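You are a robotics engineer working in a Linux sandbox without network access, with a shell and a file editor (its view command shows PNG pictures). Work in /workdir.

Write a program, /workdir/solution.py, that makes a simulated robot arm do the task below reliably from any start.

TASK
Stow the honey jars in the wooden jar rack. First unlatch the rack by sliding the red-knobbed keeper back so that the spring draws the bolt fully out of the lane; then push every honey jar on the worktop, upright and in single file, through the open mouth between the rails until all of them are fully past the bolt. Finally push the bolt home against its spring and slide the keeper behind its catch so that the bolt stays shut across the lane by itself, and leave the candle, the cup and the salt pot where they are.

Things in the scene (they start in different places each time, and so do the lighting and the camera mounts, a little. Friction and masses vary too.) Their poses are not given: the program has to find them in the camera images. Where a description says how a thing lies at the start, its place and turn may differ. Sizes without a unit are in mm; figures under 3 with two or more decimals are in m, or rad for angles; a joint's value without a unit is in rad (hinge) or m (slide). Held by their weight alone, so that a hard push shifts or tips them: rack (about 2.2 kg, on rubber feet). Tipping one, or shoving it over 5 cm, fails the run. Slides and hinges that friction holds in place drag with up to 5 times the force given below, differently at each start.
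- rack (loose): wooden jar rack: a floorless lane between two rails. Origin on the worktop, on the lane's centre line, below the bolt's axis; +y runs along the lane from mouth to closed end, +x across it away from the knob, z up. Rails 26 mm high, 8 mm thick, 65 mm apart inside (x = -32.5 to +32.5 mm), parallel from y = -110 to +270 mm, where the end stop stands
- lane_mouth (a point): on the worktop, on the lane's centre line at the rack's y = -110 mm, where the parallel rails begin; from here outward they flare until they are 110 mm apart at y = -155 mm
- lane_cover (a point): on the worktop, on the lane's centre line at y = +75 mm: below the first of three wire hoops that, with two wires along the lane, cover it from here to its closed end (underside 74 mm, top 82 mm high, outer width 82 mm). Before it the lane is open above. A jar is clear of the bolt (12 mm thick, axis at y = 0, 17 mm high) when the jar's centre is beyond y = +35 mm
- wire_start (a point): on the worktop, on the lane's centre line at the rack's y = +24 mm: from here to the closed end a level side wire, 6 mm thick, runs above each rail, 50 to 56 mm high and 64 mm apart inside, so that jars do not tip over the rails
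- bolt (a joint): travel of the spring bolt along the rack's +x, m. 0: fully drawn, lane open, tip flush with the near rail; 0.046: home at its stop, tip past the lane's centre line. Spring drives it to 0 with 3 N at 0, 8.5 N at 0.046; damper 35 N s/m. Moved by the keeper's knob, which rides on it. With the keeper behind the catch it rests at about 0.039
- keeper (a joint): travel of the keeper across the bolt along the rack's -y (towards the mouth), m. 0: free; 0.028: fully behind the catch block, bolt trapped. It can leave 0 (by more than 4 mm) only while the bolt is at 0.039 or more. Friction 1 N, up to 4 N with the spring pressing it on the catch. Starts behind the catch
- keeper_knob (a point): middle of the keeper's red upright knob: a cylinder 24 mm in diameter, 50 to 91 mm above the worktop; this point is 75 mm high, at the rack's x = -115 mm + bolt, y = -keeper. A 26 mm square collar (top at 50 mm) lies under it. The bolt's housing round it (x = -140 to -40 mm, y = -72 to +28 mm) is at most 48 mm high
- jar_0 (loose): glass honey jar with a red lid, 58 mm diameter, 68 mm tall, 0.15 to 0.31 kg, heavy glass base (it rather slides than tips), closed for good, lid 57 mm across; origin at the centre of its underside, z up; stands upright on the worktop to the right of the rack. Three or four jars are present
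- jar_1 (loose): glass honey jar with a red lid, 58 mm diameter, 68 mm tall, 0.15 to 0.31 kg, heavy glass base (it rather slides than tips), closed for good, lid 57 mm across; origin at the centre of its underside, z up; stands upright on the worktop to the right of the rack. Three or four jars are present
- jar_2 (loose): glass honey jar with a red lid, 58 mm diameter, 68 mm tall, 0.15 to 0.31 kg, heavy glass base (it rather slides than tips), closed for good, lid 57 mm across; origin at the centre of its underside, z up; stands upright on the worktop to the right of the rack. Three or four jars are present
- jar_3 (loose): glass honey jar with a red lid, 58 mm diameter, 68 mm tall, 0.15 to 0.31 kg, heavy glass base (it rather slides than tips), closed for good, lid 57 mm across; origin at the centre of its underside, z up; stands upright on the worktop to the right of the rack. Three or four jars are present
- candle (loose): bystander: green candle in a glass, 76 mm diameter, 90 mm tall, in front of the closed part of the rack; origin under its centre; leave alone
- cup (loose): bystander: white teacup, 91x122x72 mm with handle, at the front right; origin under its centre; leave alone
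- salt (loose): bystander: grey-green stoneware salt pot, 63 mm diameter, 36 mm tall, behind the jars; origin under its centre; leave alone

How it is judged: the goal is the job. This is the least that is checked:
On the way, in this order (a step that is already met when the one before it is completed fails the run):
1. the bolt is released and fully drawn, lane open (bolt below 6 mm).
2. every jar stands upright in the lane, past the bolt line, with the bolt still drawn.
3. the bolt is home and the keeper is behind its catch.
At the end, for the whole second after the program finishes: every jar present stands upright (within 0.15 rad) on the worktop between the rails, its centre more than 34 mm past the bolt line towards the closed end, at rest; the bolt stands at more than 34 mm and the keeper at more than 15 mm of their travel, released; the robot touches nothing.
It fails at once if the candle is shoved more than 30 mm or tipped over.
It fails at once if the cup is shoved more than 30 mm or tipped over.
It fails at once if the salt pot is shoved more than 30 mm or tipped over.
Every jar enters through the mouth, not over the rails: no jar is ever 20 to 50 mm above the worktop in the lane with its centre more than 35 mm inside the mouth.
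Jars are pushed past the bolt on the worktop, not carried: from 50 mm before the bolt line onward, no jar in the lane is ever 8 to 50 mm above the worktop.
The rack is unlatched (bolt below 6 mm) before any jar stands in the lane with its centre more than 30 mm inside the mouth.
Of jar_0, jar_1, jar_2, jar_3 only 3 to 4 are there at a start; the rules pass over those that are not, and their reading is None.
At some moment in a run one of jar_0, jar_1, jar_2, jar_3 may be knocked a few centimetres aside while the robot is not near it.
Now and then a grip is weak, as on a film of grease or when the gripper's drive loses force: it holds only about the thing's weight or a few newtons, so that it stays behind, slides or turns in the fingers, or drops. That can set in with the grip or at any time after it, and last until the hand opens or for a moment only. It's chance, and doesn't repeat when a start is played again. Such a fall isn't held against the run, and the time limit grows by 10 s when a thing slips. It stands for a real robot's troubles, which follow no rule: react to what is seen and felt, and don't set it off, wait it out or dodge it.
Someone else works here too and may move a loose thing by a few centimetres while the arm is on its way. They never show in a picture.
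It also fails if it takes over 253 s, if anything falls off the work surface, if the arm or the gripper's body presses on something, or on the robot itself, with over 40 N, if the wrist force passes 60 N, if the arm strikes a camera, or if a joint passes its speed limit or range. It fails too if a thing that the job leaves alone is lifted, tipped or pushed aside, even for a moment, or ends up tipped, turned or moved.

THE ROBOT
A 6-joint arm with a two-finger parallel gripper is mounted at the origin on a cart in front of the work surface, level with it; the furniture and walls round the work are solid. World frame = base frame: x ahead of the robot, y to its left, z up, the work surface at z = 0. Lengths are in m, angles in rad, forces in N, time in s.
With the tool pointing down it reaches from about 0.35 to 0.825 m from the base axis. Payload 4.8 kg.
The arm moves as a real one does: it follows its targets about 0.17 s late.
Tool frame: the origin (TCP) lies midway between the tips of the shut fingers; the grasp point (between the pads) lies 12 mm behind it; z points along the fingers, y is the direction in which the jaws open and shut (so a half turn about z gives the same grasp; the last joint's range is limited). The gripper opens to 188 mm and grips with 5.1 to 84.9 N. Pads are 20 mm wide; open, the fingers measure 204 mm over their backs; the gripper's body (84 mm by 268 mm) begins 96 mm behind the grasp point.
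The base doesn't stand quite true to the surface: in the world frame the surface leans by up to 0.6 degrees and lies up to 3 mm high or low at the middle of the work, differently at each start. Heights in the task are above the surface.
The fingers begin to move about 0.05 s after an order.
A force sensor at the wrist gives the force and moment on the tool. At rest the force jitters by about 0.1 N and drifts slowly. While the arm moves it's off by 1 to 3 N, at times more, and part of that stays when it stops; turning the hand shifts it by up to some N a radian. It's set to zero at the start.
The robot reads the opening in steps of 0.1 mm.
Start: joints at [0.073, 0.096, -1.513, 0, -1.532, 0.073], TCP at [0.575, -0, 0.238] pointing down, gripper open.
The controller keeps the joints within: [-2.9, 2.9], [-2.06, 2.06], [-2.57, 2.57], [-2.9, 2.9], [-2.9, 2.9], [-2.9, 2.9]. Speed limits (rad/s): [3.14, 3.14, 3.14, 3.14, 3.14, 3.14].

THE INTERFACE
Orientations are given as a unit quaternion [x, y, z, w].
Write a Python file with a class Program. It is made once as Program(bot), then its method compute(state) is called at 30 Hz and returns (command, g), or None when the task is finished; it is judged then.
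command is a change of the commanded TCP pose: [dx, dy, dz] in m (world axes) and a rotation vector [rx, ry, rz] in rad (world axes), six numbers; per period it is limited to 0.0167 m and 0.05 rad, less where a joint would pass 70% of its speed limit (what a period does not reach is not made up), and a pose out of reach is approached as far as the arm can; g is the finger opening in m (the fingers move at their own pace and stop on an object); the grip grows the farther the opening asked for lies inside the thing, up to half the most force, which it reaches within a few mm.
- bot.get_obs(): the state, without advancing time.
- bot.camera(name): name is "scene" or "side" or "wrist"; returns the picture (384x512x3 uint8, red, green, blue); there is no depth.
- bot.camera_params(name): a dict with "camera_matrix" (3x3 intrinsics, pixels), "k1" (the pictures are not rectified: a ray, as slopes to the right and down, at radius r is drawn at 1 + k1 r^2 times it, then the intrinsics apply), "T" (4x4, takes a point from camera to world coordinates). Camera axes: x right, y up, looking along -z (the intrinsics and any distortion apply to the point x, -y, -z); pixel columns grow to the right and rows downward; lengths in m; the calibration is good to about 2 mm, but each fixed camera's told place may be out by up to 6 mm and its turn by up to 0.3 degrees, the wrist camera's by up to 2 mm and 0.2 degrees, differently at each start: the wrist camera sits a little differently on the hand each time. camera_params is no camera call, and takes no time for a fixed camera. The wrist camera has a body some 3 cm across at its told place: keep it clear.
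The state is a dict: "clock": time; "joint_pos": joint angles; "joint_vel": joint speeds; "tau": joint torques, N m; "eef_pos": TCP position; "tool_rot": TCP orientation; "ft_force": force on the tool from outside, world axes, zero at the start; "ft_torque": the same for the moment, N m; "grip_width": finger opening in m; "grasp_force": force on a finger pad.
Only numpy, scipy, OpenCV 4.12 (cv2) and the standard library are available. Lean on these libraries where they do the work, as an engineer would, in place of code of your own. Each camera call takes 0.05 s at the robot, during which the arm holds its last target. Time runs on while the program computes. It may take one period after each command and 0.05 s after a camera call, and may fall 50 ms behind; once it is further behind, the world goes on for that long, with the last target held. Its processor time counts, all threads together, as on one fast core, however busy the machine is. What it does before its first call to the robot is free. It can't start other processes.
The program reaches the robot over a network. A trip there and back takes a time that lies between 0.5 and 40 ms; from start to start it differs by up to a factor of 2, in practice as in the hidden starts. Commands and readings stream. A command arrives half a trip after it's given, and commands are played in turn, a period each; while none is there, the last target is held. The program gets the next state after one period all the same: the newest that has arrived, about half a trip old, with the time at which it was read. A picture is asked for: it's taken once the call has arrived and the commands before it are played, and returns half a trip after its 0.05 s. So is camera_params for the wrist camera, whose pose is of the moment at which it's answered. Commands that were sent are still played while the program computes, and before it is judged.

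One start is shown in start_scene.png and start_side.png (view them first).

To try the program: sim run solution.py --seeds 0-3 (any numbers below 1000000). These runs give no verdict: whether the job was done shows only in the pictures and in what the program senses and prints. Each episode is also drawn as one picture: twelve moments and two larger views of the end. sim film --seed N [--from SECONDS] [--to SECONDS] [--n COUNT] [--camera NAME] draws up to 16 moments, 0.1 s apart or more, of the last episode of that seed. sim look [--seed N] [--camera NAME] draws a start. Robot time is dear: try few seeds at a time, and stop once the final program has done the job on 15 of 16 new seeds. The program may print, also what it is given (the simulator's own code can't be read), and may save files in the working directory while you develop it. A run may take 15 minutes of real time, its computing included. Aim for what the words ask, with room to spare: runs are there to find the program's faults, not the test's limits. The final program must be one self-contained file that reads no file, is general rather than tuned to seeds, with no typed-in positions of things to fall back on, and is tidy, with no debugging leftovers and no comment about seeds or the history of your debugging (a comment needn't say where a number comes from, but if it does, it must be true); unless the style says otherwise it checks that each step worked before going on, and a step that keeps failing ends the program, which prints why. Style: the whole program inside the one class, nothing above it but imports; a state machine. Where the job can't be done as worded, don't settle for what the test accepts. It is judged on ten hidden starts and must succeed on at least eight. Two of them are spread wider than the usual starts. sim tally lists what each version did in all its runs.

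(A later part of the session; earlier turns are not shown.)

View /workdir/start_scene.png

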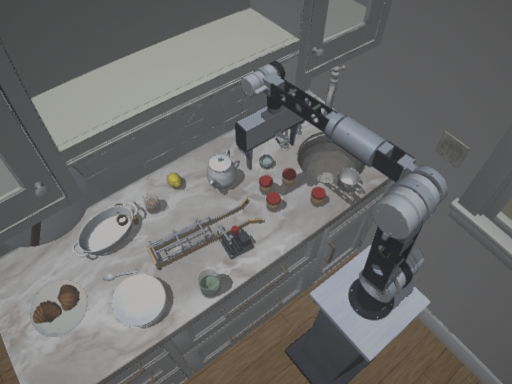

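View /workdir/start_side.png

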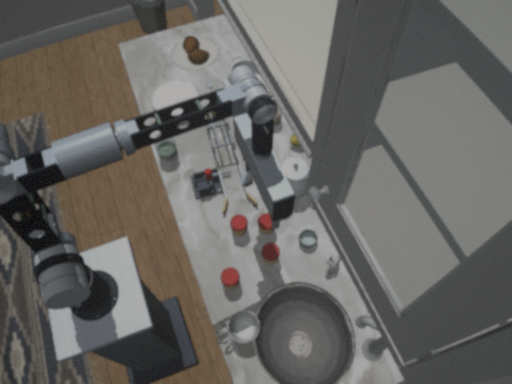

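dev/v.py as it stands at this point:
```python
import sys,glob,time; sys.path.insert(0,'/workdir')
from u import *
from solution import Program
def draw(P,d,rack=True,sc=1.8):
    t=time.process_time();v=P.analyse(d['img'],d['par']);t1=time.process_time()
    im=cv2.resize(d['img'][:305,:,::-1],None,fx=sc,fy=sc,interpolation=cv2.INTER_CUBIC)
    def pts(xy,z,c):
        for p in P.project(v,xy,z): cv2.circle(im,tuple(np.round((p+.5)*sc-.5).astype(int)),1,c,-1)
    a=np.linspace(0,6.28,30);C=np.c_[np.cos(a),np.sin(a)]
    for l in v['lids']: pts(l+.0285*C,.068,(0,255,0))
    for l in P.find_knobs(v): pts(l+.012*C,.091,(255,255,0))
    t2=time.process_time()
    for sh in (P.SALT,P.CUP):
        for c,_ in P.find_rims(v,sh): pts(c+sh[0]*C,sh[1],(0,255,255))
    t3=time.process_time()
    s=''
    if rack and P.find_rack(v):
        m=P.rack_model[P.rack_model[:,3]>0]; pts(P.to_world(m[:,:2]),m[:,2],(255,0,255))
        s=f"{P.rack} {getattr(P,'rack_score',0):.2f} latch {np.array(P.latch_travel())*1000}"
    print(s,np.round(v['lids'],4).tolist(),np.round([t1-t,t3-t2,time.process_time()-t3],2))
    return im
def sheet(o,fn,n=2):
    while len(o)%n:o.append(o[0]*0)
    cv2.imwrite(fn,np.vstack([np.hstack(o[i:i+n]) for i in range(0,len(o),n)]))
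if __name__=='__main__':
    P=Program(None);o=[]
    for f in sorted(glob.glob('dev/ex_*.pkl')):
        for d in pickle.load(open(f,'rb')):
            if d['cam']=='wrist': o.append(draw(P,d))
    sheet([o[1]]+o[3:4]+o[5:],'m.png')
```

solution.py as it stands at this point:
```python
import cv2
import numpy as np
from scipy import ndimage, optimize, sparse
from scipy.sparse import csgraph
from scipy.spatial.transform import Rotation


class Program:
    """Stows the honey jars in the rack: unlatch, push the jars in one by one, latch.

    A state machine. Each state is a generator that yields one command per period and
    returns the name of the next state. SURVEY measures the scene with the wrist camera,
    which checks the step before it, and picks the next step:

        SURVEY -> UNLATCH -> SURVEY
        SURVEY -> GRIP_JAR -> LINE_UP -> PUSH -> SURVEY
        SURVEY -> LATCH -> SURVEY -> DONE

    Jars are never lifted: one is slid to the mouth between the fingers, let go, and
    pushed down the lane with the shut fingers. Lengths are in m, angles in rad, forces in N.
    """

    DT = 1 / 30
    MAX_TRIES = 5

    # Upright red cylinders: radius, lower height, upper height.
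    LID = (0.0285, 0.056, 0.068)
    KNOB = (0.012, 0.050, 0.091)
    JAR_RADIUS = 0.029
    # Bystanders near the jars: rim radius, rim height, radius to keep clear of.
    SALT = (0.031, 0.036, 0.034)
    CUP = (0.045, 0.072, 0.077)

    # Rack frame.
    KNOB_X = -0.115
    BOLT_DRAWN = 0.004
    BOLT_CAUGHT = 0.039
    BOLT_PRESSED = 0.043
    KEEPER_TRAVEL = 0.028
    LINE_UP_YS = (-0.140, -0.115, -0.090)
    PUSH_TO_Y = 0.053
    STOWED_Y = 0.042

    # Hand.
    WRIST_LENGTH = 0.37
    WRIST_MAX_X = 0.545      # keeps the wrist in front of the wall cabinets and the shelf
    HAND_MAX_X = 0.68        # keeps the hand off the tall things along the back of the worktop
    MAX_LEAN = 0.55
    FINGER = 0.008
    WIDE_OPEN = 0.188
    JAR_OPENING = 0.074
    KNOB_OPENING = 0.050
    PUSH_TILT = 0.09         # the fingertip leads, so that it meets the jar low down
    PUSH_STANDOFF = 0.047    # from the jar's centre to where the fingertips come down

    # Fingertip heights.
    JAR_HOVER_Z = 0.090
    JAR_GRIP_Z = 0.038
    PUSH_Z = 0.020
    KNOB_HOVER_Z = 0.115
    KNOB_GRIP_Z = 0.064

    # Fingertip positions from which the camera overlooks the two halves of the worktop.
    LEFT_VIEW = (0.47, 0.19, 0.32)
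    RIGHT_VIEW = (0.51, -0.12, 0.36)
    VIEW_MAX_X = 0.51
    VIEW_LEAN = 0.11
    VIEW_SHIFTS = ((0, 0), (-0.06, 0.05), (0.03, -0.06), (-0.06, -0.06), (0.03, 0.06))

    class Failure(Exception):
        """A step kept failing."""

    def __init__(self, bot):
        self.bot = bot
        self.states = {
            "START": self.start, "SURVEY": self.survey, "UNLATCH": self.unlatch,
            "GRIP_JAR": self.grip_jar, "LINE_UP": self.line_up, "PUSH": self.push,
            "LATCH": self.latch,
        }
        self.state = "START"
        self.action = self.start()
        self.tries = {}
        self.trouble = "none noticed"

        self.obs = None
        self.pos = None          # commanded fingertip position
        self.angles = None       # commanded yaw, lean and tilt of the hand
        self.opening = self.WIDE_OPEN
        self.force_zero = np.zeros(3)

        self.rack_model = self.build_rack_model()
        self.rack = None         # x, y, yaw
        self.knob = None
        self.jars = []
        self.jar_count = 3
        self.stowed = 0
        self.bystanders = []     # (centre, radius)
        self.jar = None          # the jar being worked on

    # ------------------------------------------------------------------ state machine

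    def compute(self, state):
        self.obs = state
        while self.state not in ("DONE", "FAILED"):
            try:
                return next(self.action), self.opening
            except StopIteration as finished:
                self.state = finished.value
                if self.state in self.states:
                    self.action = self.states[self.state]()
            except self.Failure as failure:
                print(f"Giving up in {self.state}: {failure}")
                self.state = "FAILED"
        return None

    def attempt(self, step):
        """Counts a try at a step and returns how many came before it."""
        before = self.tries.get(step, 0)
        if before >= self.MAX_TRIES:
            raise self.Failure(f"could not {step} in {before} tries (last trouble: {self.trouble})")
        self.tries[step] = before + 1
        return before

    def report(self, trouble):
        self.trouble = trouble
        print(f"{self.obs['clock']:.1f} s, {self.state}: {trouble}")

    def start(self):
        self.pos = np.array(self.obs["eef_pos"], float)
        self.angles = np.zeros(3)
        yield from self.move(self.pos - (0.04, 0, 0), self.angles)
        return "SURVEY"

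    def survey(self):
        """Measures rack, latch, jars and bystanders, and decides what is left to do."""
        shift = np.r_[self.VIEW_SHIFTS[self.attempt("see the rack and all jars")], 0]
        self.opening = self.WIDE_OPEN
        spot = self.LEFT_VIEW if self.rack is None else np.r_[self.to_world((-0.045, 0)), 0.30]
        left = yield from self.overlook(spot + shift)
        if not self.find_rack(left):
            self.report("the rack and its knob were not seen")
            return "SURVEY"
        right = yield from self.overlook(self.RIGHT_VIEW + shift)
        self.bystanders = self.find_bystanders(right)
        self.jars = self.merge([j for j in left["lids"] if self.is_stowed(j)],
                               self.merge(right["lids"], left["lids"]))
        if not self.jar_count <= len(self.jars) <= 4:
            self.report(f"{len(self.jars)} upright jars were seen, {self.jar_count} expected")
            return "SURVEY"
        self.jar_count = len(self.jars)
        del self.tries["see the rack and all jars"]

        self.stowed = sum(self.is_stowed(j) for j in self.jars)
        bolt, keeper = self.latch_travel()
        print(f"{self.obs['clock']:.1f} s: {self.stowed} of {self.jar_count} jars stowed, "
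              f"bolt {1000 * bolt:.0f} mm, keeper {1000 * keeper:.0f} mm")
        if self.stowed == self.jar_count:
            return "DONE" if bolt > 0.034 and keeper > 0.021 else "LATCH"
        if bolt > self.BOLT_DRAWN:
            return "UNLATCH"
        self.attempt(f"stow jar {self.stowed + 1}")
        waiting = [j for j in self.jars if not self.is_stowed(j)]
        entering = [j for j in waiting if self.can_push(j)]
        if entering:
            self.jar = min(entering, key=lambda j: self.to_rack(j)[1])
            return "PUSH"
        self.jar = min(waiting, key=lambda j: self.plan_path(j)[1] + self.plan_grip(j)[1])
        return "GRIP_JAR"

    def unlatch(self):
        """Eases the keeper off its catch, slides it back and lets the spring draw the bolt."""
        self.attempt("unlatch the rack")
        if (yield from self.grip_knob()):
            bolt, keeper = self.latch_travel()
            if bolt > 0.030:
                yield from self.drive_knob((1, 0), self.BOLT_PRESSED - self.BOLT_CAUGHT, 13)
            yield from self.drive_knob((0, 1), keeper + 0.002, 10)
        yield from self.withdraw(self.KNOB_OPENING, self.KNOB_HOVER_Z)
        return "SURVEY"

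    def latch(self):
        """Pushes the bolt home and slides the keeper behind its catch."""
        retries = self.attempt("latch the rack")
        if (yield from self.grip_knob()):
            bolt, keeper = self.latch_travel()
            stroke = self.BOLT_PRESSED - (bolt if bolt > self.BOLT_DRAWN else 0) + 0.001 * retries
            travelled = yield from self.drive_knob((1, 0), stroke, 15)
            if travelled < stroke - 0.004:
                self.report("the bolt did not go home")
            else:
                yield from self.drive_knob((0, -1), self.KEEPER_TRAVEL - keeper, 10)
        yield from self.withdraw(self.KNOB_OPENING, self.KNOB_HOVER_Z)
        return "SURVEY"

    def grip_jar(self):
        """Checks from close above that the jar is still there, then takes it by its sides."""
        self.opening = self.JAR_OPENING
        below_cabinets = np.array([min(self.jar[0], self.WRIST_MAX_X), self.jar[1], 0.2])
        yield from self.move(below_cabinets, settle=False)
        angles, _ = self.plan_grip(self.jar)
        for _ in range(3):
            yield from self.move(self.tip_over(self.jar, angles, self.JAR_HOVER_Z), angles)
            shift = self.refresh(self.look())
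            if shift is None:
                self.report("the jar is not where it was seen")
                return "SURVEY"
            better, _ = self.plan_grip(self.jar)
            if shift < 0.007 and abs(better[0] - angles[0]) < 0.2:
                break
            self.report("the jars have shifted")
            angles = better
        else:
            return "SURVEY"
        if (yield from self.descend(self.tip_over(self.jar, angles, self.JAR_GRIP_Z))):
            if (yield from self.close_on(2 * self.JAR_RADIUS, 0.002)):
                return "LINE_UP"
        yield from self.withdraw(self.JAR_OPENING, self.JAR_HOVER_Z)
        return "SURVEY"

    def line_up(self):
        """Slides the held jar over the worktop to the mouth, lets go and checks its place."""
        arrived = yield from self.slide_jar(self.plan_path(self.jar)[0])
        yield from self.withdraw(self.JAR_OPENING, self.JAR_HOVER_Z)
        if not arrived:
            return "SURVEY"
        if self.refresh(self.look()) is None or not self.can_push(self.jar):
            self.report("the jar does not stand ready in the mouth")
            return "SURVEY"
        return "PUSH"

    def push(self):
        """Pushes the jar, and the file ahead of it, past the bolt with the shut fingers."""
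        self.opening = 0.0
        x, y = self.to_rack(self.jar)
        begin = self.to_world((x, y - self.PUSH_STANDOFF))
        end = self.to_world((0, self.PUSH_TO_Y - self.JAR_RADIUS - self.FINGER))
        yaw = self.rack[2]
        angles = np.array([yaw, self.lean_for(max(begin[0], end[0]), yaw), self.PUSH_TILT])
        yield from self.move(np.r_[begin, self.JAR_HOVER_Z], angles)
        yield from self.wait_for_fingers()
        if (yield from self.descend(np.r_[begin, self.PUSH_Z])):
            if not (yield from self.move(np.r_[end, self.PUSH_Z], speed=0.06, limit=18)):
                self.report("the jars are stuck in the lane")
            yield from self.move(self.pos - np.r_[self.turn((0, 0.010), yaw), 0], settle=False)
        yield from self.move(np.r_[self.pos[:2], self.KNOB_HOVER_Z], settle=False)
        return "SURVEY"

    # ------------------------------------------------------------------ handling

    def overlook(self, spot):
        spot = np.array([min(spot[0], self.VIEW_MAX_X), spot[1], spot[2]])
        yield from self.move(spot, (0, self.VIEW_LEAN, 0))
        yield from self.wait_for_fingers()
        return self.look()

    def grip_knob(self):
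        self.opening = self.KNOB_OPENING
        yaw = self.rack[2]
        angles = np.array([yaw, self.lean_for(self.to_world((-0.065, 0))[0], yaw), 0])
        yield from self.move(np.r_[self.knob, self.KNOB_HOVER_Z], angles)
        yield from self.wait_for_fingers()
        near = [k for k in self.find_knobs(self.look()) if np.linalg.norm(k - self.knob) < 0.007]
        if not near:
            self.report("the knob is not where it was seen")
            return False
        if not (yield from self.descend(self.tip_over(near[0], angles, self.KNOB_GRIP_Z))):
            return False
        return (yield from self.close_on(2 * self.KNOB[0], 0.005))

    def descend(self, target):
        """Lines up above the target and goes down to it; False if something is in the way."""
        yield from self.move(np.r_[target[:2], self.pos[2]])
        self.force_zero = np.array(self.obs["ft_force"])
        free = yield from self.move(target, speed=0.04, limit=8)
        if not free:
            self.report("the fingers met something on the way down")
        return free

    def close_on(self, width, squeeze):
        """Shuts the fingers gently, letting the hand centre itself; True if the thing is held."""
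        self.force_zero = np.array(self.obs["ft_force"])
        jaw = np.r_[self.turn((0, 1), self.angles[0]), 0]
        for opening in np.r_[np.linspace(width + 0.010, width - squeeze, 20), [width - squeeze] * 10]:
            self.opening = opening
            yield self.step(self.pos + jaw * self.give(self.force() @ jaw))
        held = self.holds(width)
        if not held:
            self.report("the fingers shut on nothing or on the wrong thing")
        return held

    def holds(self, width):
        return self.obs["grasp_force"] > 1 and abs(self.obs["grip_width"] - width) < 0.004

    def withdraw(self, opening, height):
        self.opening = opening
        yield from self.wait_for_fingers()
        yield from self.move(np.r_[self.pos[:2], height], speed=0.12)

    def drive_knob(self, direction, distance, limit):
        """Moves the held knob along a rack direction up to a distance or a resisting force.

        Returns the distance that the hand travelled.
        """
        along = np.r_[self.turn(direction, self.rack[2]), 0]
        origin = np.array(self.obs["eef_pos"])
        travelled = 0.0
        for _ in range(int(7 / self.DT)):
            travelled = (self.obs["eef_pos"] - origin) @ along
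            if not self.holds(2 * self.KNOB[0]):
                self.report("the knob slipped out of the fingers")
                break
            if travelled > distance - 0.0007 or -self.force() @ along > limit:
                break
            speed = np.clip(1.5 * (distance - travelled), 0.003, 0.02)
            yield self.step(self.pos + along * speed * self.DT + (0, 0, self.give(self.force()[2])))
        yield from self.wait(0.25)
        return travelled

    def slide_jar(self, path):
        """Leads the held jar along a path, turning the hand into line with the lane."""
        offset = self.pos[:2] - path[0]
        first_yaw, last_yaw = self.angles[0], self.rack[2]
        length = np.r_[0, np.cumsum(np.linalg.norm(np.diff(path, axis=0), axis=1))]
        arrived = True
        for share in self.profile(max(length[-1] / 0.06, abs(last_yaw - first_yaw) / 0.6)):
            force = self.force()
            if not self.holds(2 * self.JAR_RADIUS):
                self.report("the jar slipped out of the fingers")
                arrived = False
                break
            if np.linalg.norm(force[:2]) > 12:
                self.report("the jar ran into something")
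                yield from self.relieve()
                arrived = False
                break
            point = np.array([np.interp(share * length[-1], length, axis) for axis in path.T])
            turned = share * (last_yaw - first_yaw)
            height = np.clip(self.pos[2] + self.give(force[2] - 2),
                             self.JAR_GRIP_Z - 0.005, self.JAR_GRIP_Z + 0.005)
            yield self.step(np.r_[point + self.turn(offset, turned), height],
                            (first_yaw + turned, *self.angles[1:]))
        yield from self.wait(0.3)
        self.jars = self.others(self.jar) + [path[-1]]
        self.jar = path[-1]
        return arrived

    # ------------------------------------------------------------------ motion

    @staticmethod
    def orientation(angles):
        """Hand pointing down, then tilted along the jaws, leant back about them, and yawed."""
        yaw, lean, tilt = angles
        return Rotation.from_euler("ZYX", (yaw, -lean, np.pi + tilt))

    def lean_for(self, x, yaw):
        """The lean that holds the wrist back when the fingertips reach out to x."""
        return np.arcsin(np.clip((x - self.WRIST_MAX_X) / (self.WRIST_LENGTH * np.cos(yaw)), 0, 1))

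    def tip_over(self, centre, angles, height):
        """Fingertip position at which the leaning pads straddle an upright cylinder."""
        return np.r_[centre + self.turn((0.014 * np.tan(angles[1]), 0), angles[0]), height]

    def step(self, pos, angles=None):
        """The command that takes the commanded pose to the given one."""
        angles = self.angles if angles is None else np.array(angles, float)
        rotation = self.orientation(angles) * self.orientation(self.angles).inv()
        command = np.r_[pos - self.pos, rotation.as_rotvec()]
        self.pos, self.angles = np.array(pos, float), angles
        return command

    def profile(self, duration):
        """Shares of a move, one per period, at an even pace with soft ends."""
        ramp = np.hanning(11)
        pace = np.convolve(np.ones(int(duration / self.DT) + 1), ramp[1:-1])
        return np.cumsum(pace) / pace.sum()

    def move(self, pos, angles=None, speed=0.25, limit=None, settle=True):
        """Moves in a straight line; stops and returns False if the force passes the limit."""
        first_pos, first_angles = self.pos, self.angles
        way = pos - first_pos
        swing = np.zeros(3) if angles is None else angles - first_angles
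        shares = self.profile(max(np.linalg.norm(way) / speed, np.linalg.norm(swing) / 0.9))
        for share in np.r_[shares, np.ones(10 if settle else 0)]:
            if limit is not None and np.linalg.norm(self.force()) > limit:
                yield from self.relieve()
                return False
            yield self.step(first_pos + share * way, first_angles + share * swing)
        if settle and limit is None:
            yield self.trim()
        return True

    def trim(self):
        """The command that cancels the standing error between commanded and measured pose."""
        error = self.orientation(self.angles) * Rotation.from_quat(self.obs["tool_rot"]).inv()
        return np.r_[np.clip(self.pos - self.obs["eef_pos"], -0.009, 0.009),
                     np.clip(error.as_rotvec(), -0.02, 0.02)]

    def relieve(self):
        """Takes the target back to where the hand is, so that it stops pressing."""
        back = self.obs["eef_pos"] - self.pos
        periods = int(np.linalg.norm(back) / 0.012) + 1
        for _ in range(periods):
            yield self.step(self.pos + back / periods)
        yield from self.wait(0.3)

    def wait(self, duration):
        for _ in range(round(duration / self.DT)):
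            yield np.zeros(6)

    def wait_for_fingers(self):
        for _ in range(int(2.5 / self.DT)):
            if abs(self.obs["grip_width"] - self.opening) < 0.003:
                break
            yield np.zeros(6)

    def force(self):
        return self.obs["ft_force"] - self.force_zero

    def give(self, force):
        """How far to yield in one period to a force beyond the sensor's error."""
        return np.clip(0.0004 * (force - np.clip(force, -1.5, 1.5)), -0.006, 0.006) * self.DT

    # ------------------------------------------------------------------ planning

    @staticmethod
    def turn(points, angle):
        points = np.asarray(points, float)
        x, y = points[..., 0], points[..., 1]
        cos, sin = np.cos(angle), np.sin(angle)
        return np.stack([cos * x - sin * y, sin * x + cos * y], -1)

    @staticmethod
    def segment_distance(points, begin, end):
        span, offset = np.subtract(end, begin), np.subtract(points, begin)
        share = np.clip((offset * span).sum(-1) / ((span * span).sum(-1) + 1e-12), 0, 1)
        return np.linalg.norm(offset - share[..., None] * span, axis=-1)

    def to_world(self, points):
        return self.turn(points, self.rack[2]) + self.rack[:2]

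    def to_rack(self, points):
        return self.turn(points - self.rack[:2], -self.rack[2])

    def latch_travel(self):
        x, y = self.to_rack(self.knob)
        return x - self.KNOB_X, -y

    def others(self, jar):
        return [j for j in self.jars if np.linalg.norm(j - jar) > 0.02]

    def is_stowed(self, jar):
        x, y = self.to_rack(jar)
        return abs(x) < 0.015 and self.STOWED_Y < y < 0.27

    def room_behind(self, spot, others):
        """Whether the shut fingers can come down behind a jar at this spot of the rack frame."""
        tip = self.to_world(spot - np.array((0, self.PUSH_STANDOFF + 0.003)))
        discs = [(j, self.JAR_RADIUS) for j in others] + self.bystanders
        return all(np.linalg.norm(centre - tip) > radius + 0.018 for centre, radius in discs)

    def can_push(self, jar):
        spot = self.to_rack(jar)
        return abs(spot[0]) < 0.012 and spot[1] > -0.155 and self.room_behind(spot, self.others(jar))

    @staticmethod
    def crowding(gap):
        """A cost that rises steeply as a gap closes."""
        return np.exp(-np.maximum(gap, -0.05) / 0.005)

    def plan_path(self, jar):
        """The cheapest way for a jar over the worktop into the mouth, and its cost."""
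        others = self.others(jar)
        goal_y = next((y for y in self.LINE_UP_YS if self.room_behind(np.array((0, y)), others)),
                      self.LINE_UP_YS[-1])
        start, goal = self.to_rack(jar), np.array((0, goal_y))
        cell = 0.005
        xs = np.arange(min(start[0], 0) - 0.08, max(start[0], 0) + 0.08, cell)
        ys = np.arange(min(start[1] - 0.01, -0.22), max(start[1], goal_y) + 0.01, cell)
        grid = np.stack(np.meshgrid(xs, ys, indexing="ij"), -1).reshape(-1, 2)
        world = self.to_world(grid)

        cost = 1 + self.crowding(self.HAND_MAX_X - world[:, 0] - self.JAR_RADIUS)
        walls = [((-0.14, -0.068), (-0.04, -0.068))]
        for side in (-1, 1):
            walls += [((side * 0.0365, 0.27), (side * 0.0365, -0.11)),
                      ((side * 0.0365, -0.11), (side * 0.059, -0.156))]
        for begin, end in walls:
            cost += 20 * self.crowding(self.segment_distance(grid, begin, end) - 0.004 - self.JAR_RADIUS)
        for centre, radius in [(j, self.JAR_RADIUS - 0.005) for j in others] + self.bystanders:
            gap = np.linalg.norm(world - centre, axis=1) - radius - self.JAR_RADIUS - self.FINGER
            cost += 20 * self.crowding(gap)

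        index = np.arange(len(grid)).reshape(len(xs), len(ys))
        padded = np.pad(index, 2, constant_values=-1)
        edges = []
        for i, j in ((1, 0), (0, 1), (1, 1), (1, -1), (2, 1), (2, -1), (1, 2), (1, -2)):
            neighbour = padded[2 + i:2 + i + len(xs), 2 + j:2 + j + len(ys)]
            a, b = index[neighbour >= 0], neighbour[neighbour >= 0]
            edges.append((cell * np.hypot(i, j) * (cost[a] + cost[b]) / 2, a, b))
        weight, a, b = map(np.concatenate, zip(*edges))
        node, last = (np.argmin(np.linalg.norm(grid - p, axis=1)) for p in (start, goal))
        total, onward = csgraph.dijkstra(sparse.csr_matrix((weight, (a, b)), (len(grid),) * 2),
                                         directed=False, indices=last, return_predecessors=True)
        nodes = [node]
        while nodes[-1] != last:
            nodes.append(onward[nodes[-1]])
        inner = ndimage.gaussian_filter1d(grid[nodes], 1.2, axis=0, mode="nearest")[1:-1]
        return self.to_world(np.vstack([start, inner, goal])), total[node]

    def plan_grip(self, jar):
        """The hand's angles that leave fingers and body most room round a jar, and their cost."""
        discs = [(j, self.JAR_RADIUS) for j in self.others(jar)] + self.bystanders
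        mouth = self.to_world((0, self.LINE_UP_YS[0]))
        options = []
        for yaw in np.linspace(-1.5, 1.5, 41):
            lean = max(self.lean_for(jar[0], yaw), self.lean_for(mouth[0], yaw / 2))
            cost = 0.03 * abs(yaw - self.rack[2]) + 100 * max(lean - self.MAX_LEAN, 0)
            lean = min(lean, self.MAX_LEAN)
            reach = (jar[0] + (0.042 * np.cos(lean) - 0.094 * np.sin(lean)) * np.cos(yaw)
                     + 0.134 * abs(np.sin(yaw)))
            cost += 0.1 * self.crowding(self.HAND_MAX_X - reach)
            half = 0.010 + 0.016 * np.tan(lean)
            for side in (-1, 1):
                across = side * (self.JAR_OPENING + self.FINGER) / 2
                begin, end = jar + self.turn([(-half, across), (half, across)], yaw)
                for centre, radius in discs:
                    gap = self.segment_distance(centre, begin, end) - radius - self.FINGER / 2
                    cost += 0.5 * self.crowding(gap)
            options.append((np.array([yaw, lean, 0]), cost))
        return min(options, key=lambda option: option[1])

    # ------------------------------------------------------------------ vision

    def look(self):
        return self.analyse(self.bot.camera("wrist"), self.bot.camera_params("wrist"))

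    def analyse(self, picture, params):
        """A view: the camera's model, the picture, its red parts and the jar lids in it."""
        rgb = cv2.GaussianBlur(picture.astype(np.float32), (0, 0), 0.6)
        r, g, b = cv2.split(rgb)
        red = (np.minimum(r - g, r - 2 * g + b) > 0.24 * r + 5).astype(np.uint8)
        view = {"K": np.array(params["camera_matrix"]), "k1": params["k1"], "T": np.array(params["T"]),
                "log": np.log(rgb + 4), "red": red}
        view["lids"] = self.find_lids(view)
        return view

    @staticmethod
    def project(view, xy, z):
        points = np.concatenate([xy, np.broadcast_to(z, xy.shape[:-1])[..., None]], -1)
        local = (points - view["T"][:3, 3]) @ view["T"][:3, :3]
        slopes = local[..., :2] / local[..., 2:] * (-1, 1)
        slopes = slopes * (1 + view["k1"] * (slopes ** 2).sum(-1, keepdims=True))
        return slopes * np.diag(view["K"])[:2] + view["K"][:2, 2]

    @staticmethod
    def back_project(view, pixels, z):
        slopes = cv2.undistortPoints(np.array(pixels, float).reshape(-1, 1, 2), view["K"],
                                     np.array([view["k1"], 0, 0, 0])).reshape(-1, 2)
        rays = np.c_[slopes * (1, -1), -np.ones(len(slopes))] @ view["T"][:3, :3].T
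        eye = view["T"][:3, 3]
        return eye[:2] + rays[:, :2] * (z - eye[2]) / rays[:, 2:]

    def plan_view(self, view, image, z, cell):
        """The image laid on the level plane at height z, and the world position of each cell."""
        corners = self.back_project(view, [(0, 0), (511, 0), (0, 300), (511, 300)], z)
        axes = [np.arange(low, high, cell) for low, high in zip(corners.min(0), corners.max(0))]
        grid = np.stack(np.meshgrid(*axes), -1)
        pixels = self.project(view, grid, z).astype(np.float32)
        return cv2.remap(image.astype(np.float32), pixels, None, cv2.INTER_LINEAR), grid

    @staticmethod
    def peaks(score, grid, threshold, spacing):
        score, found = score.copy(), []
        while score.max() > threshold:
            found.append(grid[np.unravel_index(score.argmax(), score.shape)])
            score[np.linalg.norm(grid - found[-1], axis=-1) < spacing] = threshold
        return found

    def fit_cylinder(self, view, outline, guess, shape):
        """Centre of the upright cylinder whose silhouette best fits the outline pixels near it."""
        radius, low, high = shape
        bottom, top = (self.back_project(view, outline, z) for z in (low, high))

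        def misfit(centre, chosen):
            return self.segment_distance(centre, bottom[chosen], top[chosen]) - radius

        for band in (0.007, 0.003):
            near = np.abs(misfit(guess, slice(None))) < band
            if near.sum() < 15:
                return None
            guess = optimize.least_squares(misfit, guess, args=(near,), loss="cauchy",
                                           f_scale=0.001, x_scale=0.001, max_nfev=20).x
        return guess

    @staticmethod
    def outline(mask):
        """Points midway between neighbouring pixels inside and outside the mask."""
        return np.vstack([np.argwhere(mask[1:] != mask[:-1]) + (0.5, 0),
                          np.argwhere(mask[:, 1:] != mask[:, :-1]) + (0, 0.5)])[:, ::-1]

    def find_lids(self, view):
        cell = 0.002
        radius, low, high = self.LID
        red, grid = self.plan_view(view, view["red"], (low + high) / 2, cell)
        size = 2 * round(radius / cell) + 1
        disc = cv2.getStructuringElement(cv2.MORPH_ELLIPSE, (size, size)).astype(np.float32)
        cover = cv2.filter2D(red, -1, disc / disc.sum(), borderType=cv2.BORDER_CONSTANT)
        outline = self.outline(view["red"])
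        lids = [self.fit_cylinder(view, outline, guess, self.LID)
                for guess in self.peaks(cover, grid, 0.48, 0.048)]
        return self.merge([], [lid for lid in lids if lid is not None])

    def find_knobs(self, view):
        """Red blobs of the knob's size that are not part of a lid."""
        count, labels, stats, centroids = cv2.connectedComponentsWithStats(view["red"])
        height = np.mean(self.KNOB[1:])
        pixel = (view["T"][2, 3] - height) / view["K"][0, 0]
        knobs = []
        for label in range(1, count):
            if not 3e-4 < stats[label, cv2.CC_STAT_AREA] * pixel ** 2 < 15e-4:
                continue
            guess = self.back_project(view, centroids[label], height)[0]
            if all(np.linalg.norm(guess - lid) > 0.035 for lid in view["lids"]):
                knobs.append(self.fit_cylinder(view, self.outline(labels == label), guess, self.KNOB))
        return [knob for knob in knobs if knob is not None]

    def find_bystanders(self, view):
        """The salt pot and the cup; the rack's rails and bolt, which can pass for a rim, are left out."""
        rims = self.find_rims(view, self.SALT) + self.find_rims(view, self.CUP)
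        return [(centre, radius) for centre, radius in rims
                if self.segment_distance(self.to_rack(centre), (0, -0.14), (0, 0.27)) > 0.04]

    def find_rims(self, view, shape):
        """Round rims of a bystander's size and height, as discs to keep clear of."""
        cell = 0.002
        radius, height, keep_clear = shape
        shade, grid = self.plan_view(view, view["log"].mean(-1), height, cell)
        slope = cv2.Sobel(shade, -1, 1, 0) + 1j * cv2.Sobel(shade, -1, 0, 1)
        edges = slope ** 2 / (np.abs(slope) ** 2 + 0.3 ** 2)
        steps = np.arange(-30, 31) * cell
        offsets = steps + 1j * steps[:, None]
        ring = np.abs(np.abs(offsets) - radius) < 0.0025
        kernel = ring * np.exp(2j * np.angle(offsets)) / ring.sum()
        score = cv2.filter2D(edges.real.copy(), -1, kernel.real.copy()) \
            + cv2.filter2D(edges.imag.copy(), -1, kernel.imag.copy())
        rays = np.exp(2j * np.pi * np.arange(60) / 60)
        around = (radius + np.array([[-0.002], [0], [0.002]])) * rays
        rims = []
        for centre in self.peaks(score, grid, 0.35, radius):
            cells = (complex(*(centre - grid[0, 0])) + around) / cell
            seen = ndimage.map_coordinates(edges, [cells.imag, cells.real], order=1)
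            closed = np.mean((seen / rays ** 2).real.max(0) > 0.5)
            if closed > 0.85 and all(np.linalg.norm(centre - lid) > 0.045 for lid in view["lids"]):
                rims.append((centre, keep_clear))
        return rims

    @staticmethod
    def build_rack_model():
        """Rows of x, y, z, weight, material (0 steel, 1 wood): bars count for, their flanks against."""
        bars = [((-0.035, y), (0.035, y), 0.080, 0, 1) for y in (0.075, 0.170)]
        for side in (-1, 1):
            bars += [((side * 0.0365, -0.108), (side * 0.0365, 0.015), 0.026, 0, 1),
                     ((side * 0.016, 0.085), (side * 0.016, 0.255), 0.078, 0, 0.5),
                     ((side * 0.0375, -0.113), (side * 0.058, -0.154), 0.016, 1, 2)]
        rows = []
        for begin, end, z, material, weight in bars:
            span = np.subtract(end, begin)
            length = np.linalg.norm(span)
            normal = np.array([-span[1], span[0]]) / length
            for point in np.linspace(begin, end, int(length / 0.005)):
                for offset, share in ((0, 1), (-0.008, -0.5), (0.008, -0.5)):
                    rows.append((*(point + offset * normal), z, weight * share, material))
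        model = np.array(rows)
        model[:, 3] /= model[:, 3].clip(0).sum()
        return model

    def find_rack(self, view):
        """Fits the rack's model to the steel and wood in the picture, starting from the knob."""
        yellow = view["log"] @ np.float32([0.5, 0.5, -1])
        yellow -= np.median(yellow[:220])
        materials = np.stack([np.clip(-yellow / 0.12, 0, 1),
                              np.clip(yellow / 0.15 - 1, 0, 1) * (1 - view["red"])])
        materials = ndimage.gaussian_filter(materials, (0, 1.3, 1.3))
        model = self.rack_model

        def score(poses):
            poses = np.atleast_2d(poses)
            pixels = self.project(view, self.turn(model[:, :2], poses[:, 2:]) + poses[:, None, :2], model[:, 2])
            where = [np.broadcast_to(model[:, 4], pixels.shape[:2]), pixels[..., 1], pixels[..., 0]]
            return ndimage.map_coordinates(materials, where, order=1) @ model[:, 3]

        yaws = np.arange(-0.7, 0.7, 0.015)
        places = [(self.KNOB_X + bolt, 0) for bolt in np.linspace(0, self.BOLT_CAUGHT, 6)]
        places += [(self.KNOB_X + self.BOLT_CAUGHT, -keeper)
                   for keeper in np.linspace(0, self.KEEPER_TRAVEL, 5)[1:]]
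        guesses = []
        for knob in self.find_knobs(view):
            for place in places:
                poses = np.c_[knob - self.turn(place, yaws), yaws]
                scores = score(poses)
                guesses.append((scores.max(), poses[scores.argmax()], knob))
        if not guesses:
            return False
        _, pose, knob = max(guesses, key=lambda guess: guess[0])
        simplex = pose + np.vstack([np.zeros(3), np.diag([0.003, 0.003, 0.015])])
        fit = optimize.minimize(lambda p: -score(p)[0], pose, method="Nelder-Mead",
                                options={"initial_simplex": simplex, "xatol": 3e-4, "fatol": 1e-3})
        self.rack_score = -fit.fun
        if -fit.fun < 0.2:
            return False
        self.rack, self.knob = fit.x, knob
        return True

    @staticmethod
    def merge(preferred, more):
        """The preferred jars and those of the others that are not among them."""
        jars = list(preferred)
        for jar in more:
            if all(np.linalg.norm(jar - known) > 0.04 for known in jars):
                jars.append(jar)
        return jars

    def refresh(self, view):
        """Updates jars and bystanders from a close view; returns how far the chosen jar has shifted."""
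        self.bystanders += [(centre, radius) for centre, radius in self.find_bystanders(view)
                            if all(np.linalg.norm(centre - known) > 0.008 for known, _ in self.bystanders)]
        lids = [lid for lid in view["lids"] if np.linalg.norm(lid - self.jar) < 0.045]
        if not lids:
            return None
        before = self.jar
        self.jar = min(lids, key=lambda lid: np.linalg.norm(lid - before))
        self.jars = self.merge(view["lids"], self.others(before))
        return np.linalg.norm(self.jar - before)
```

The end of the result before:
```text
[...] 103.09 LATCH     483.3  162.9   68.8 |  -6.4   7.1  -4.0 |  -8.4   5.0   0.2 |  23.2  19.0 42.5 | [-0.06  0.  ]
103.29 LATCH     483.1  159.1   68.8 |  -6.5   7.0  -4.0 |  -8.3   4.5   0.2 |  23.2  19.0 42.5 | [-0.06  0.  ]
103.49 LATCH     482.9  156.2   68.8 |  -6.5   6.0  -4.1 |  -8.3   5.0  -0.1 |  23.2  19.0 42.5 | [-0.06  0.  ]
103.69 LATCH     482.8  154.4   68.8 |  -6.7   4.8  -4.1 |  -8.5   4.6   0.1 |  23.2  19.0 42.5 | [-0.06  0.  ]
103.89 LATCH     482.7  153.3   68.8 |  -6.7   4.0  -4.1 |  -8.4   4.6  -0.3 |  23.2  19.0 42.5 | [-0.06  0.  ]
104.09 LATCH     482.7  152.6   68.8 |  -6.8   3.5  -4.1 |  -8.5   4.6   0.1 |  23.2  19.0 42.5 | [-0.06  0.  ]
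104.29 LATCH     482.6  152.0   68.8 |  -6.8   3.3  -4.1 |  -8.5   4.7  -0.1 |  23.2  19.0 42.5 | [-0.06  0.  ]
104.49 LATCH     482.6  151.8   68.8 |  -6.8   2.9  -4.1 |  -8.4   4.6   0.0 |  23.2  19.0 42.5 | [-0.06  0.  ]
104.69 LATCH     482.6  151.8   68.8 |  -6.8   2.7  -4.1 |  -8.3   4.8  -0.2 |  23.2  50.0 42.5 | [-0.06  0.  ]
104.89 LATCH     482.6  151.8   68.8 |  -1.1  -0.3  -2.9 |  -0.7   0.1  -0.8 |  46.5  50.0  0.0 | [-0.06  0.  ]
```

```bash
cd /workdir && python3 - <<'E'
s=open('solution.py').read()
def rep(a,b):
    global s
    assert s.count(a)==1,a
    s=s.replace(a,b)
rep("        self.rack_score = -fit.fun\n","")
rep("keeper + 0.002, 10)","keeper + 0.003, 10)")
rep("+ 0.001 * retries","+ 0.002 * retries")
rep('''        near = [k for k in self.find_knobs(self.look()) if np.linalg.norm(k - self.knob) < 0.007]
''','''        view = self.look()
        if self.state == "LATCH" and any(map(self.blocks_bolt, view["lids"])):
            self.report("a jar stands in the bolt's way")
            return False
        near = [k for k in self.find_knobs(view) if np.linalg.norm(k - self.knob) < 0.007]
''')
rep('''        return (yield from self.close_on(2 * self.KNOB[0], 0.005))
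''','''        held = yield from self.close_on(2 * self.KNOB[0], 0.005)
        self.gripped_at = np.array(self.obs["eef_pos"])
        return held
''')
a=s.index("    def drive_knob");b=s.index("    def slide_jar")
s=s[:a]+'''    def drive_knob(self, direction, distance, limit):
        """Moves the held knob along a rack direction, up to a distance or a resisting force.

        The hand bears down meanwhile, so that the rack's feet hold against the spring.
        Returns the distance covered; distances count from where the knob was gripped.
        """
        along = np.r_[self.turn(direction, self.rack[2]), 0]
        for _ in range(int(7 / self.DT)):
            travelled = (self.obs["eef_pos"] - self.gripped_at) @ along
            if not self.holds(2 * self.KNOB[0]):
                self.report("the knob slipped out of the fingers")
                break
            if travelled > distance - 0.0007 or -self.force() @ along > limit:
                break
            pos = self.pos + along * np.clip(1.5 * (distance - travelled), 0.004, 0.02) * self.DT
            pos[2] = self.bear_down(self.KNOB_GRIP_Z, 10)
            yield self.step(pos)
        yield from self.wait(0.25)
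        return travelled

'''+s[b:]
rep('''            height = np.clip(self.pos[2] + self.give(force[2] - 2),
                             self.JAR_GRIP_Z - 0.005, self.JAR_GRIP_Z + 0.005)
            yield self.step(np.r_[point + self.turn(offset, turned), height],
''','''            yield self.step(np.r_[point + self.turn(offset, turned), self.bear_down(self.JAR_GRIP_Z, 2)],
''')
rep('''            force = self.force()
            if not self.holds(2 * self.JAR''','''            if not self.holds(2 * self.JAR''')
rep("np.linalg.norm(force[:2]) > 12","np.linalg.norm(self.force()[:2]) > 8")
rep('''    # ------------------------------------------------------------------ planning
''','''    def bear_down(self, height, force):
        """The next commanded height, near the given one, for pressing down with a force."""
        return np.clip(self.pos[2] + self.give(self.force()[2] - force), height - 0.003, height + 0.006)

    # ------------------------------------------------------------------ planning
''')
rep('''    def room_behind(''','''    def blocks_bolt(self, jar):
        x, y = self.to_rack(jar)
        return abs(x) < 0.015 and abs(y) < self.STOWED_Y - 0.003

    def room_behind(''')
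rep("JAR_GRIP_Z = 0.038","JAR_GRIP_Z = 0.044       # above the rails and the salt pot")
rep("HAND_MAX_X = 0.68 ","HAND_MAX_X = 0.70 ")
rep("cost += 0.1 * self.crowding(self.HAND_MAX_X - reach)","cost += 0.2 * self.crowding((self.HAND_MAX_X - reach) / 2)\n            cost += sum(2 * np.exp(-((yaw - tried) / 0.3) ** 2) for place, tried in self.blocked_grips\n                        if np.linalg.norm(place - jar) < 0.01)")
rep('''        discs = [(j, self.JAR_RADIUS) for j in self.others(jar)] + self.bystanders
        mouth''','''        housing = (self.to_world((-0.09, -0.022)), 0.07)
        discs = [(j, self.JAR_RADIUS) for j in self.others(jar)] + self.bystanders + [housing]
        mouth''')
rep('''        if (yield from self.descend(self.tip_over(self.jar, angles, self.JAR_GRIP_Z))):
            if (yield from self.close_on(2 * self.JAR_RADIUS, 0.002)):
                return "LINE_UP"
''','''        if not (yield from self.descend(self.tip_over(self.jar, angles, self.JAR_GRIP_Z))):
            self.blocked_grips.append((self.jar, angles[0]))
        elif (yield from self.close_on(2 * self.JAR_RADIUS, 0.002)):
            return "LINE_UP"
''')
rep("        self.jar = None          # the jar being worked on\n","        self.jar = None          # the jar being worked on\n        self.blocked_grips = []  # (place, yaw) at which the fingers could not come down\n")
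rep("        self.force_zero = np.zeros(3)\n","        self.force_zero = np.zeros(3)\n        self.gripped_at = None\n")
rep('''                for guess in self.peaks(cover, grid, 0.48, 0.048)]''','''                for guess in self.peaks(cover, grid, 0.46, 0.048)
                if self.knob is None or np.linalg.norm(guess - self.knob) > 0.04]''')
rep("0.014 * np.tan(angles[1])","0.012 * np.tan(angles[1])")
open('solution.py','w').write(s)
E
cat > dev/pl.py <<'E'
from v import *
rng=np.random.default_rng(1);o=[]
for k in range(12):
    P=Program(None);P.rack=np.array([rng.uniform(.47,.62),rng.uniform(.15,.3),rng.uniform(-.25,.2)])
    salt=np.array([rng.uniform(.67,.76),rng.uniform(-.1,.02)]);cup=np.array([rng.uniform(.37,.42),rng.uniform(-.3,-.22)])
    P.bystanders=[(salt,.034),(cup,.077)];J=[]
    while len(J)<4:
        j=np.array([rng.uniform(.37,.69),rng.uniform(-.16,.12)]);x,y=P.to_rack(j)
        if min(P.segment_distance(np.array([abs(x),y]),(.0365,-.11),(.059,-.156)),P.segment_distance(np.array([abs(x),y]),(.0365,-.11),(.0365,.2)))<.036 or y>-.11:continue
        if all(np.linalg.norm(j-a)>.062 for a in J) and np.linalg.norm(j-salt)>.066 and np.linalg.norm(j-cup)>.1:J.append(j)
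    im=np.full((480,460,3),255,'u1');px=lambda p:(int((.16-p[1])*1000),int((.8-p[0])*1000))
    for s in(-1,1):cv2.polylines(im,[np.array([px(p) for p in P.to_world([(s*.0365,.1),(s*.0365,-.11),(s*.059,-.156)])])],0,(0,100,200),8)
    cv2.circle(im,px(salt),31,(0,150,0),2);cv2.circle(im,px(cup),45,(150,0,0),2)
    P.jars=list(J);n=0
    while P.jars:
        n+=1;j=min(P.jars,key=lambda j:P.plan_path(j)[1]+P.plan_grip(j)[1]);path,c=P.plan_path(j);a,c2=P.plan_grip(j)
        cv2.circle(im,px(j),29,(0,0,255),1);cv2.putText(im,f'{n}',px(j),0,.5,(0,0,0));cv2.polylines(im,[np.array([px(p) for p in path])],0,(200,0,200),1)
        for s in(-1,1):cv2.line(im,*[px(p) for p in j+P.turn([(-.008,s*.041),(.008,s*.041)],a[0])],(0,0,0),7)
        print(k,n,round(c,2),round(c2,2),a[:2],P.to_rack(path[-1])[1].round(3));P.jars=P.others(j)
    o.append(im)
sheet(o,'m.png',4)
E
python3 dev/pl.py
```

View /workdir/m.png

```text
0 1 0.21 0.01 [-0.525  0.   ] -0.14
0 2 0.26 0.0 [-0.15  0.  ] -0.14
0 3 0.28 0.0 [-0.15  0.  ] -0.14
0 4 0.3 0.01 [-0.075   0.2111] -0.14
1 1 0.21 0.04 [0.75 0.  ] -0.14
1 2 0.24 0.0 [-0.075  0.   ] -0.14
1 3 0.27 0.0 [-0.075  0.   ] -0.14
1 4 0.49 0.04 [0.     0.3669] -0.14
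2 1 0.29 0.0 [0.     0.0637] -0.14
2 2 0.29 0.0 [0.     0.0637] -0.14
2 3 0.33 0.0 [0.     0.1793] -0.14
2 4 0.35 0.03 [-0.15    0.2409] -0.14
3 1 0.2 0.0 [0.075 0.   ] -0.14
3 2 0.29 0.0 [0.075  0.2258] -0.14
3 3 0.3 0.01 [0.     0.3056] -0.14
3 4 0.33 0.0 [0.075 0.037] -0.14
4 1 0.27 0.0 [0.15  0.117] -0.14
4 2 0.28 0.0 [0.15  0.117] -0.14
4 3 0.32 0.0 [0.15  0.117] -0.14
4 4 0.34 0.0 [0.15  0.117] -0.14
5 1 0.23 0.0 [-0.075   0.0703] -0.14
5 2 0.27 0.0 [-0.075   0.0703] -0.14
5 3 0.34 0.02 [0.45   0.0721] -0.14
5 4 0.56 0.13 [0.     0.3991] -0.14
6 1 0.21 0.03 [0.525  0.0515] -0.14
6 2 0.27 0.01 [-0.375   0.0506] -0.14
6 3 0.24 0.0 [-0.075   0.0498] -0.14
6 4 5.57 0.63 [-0.225   0.3352] -0.14
7 1 0.21 0.0 [0. 0.] -0.14
7 2 0.21 0.0 [0.     0.1839] -0.14
7 3 0.22 0.01 [0. 0.] -0.14
7 4 0.31 0.03 [0.975 0.   ] -0.14
8 1 0.1 0.0 [-0.075  0.051] -0.14
8 2 0.22 0.0 [-0.075   0.0278] -0.14
8 3 0.31 0.04 [1.05   0.0321] -0.14
8 4 0.34 0.13 [0.075  0.3158] -0.14
9 1 0.23 0.1 [-0.3     0.2235] -0.14
9 2 0.2 0.01 [0.075  0.0879] -0.14
9 3 0.3 0.0 [0.075  0.0879] -0.14
9 4 0.57 0.07 [0.3    0.2152] -0.14
10 1 0.19 0.0 [0. 0.] -0.14
10 2 0.34 0.0 [0.     0.0205] -0.14
10 3 0.36 0.0 [0. 0.] -0.14
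10 4 0.41 0.03 [0.    0.358] -0.14
11 1 0.33 0.02 [0.     0.3458] -0.14
11 2 0.33 0.04 [-1.125  0.   ] -0.14
11 3 0.29 0.0 [0. 0.] -0.14
11 4 0.37 0.04 [1.05 0.  ] -0.14
```

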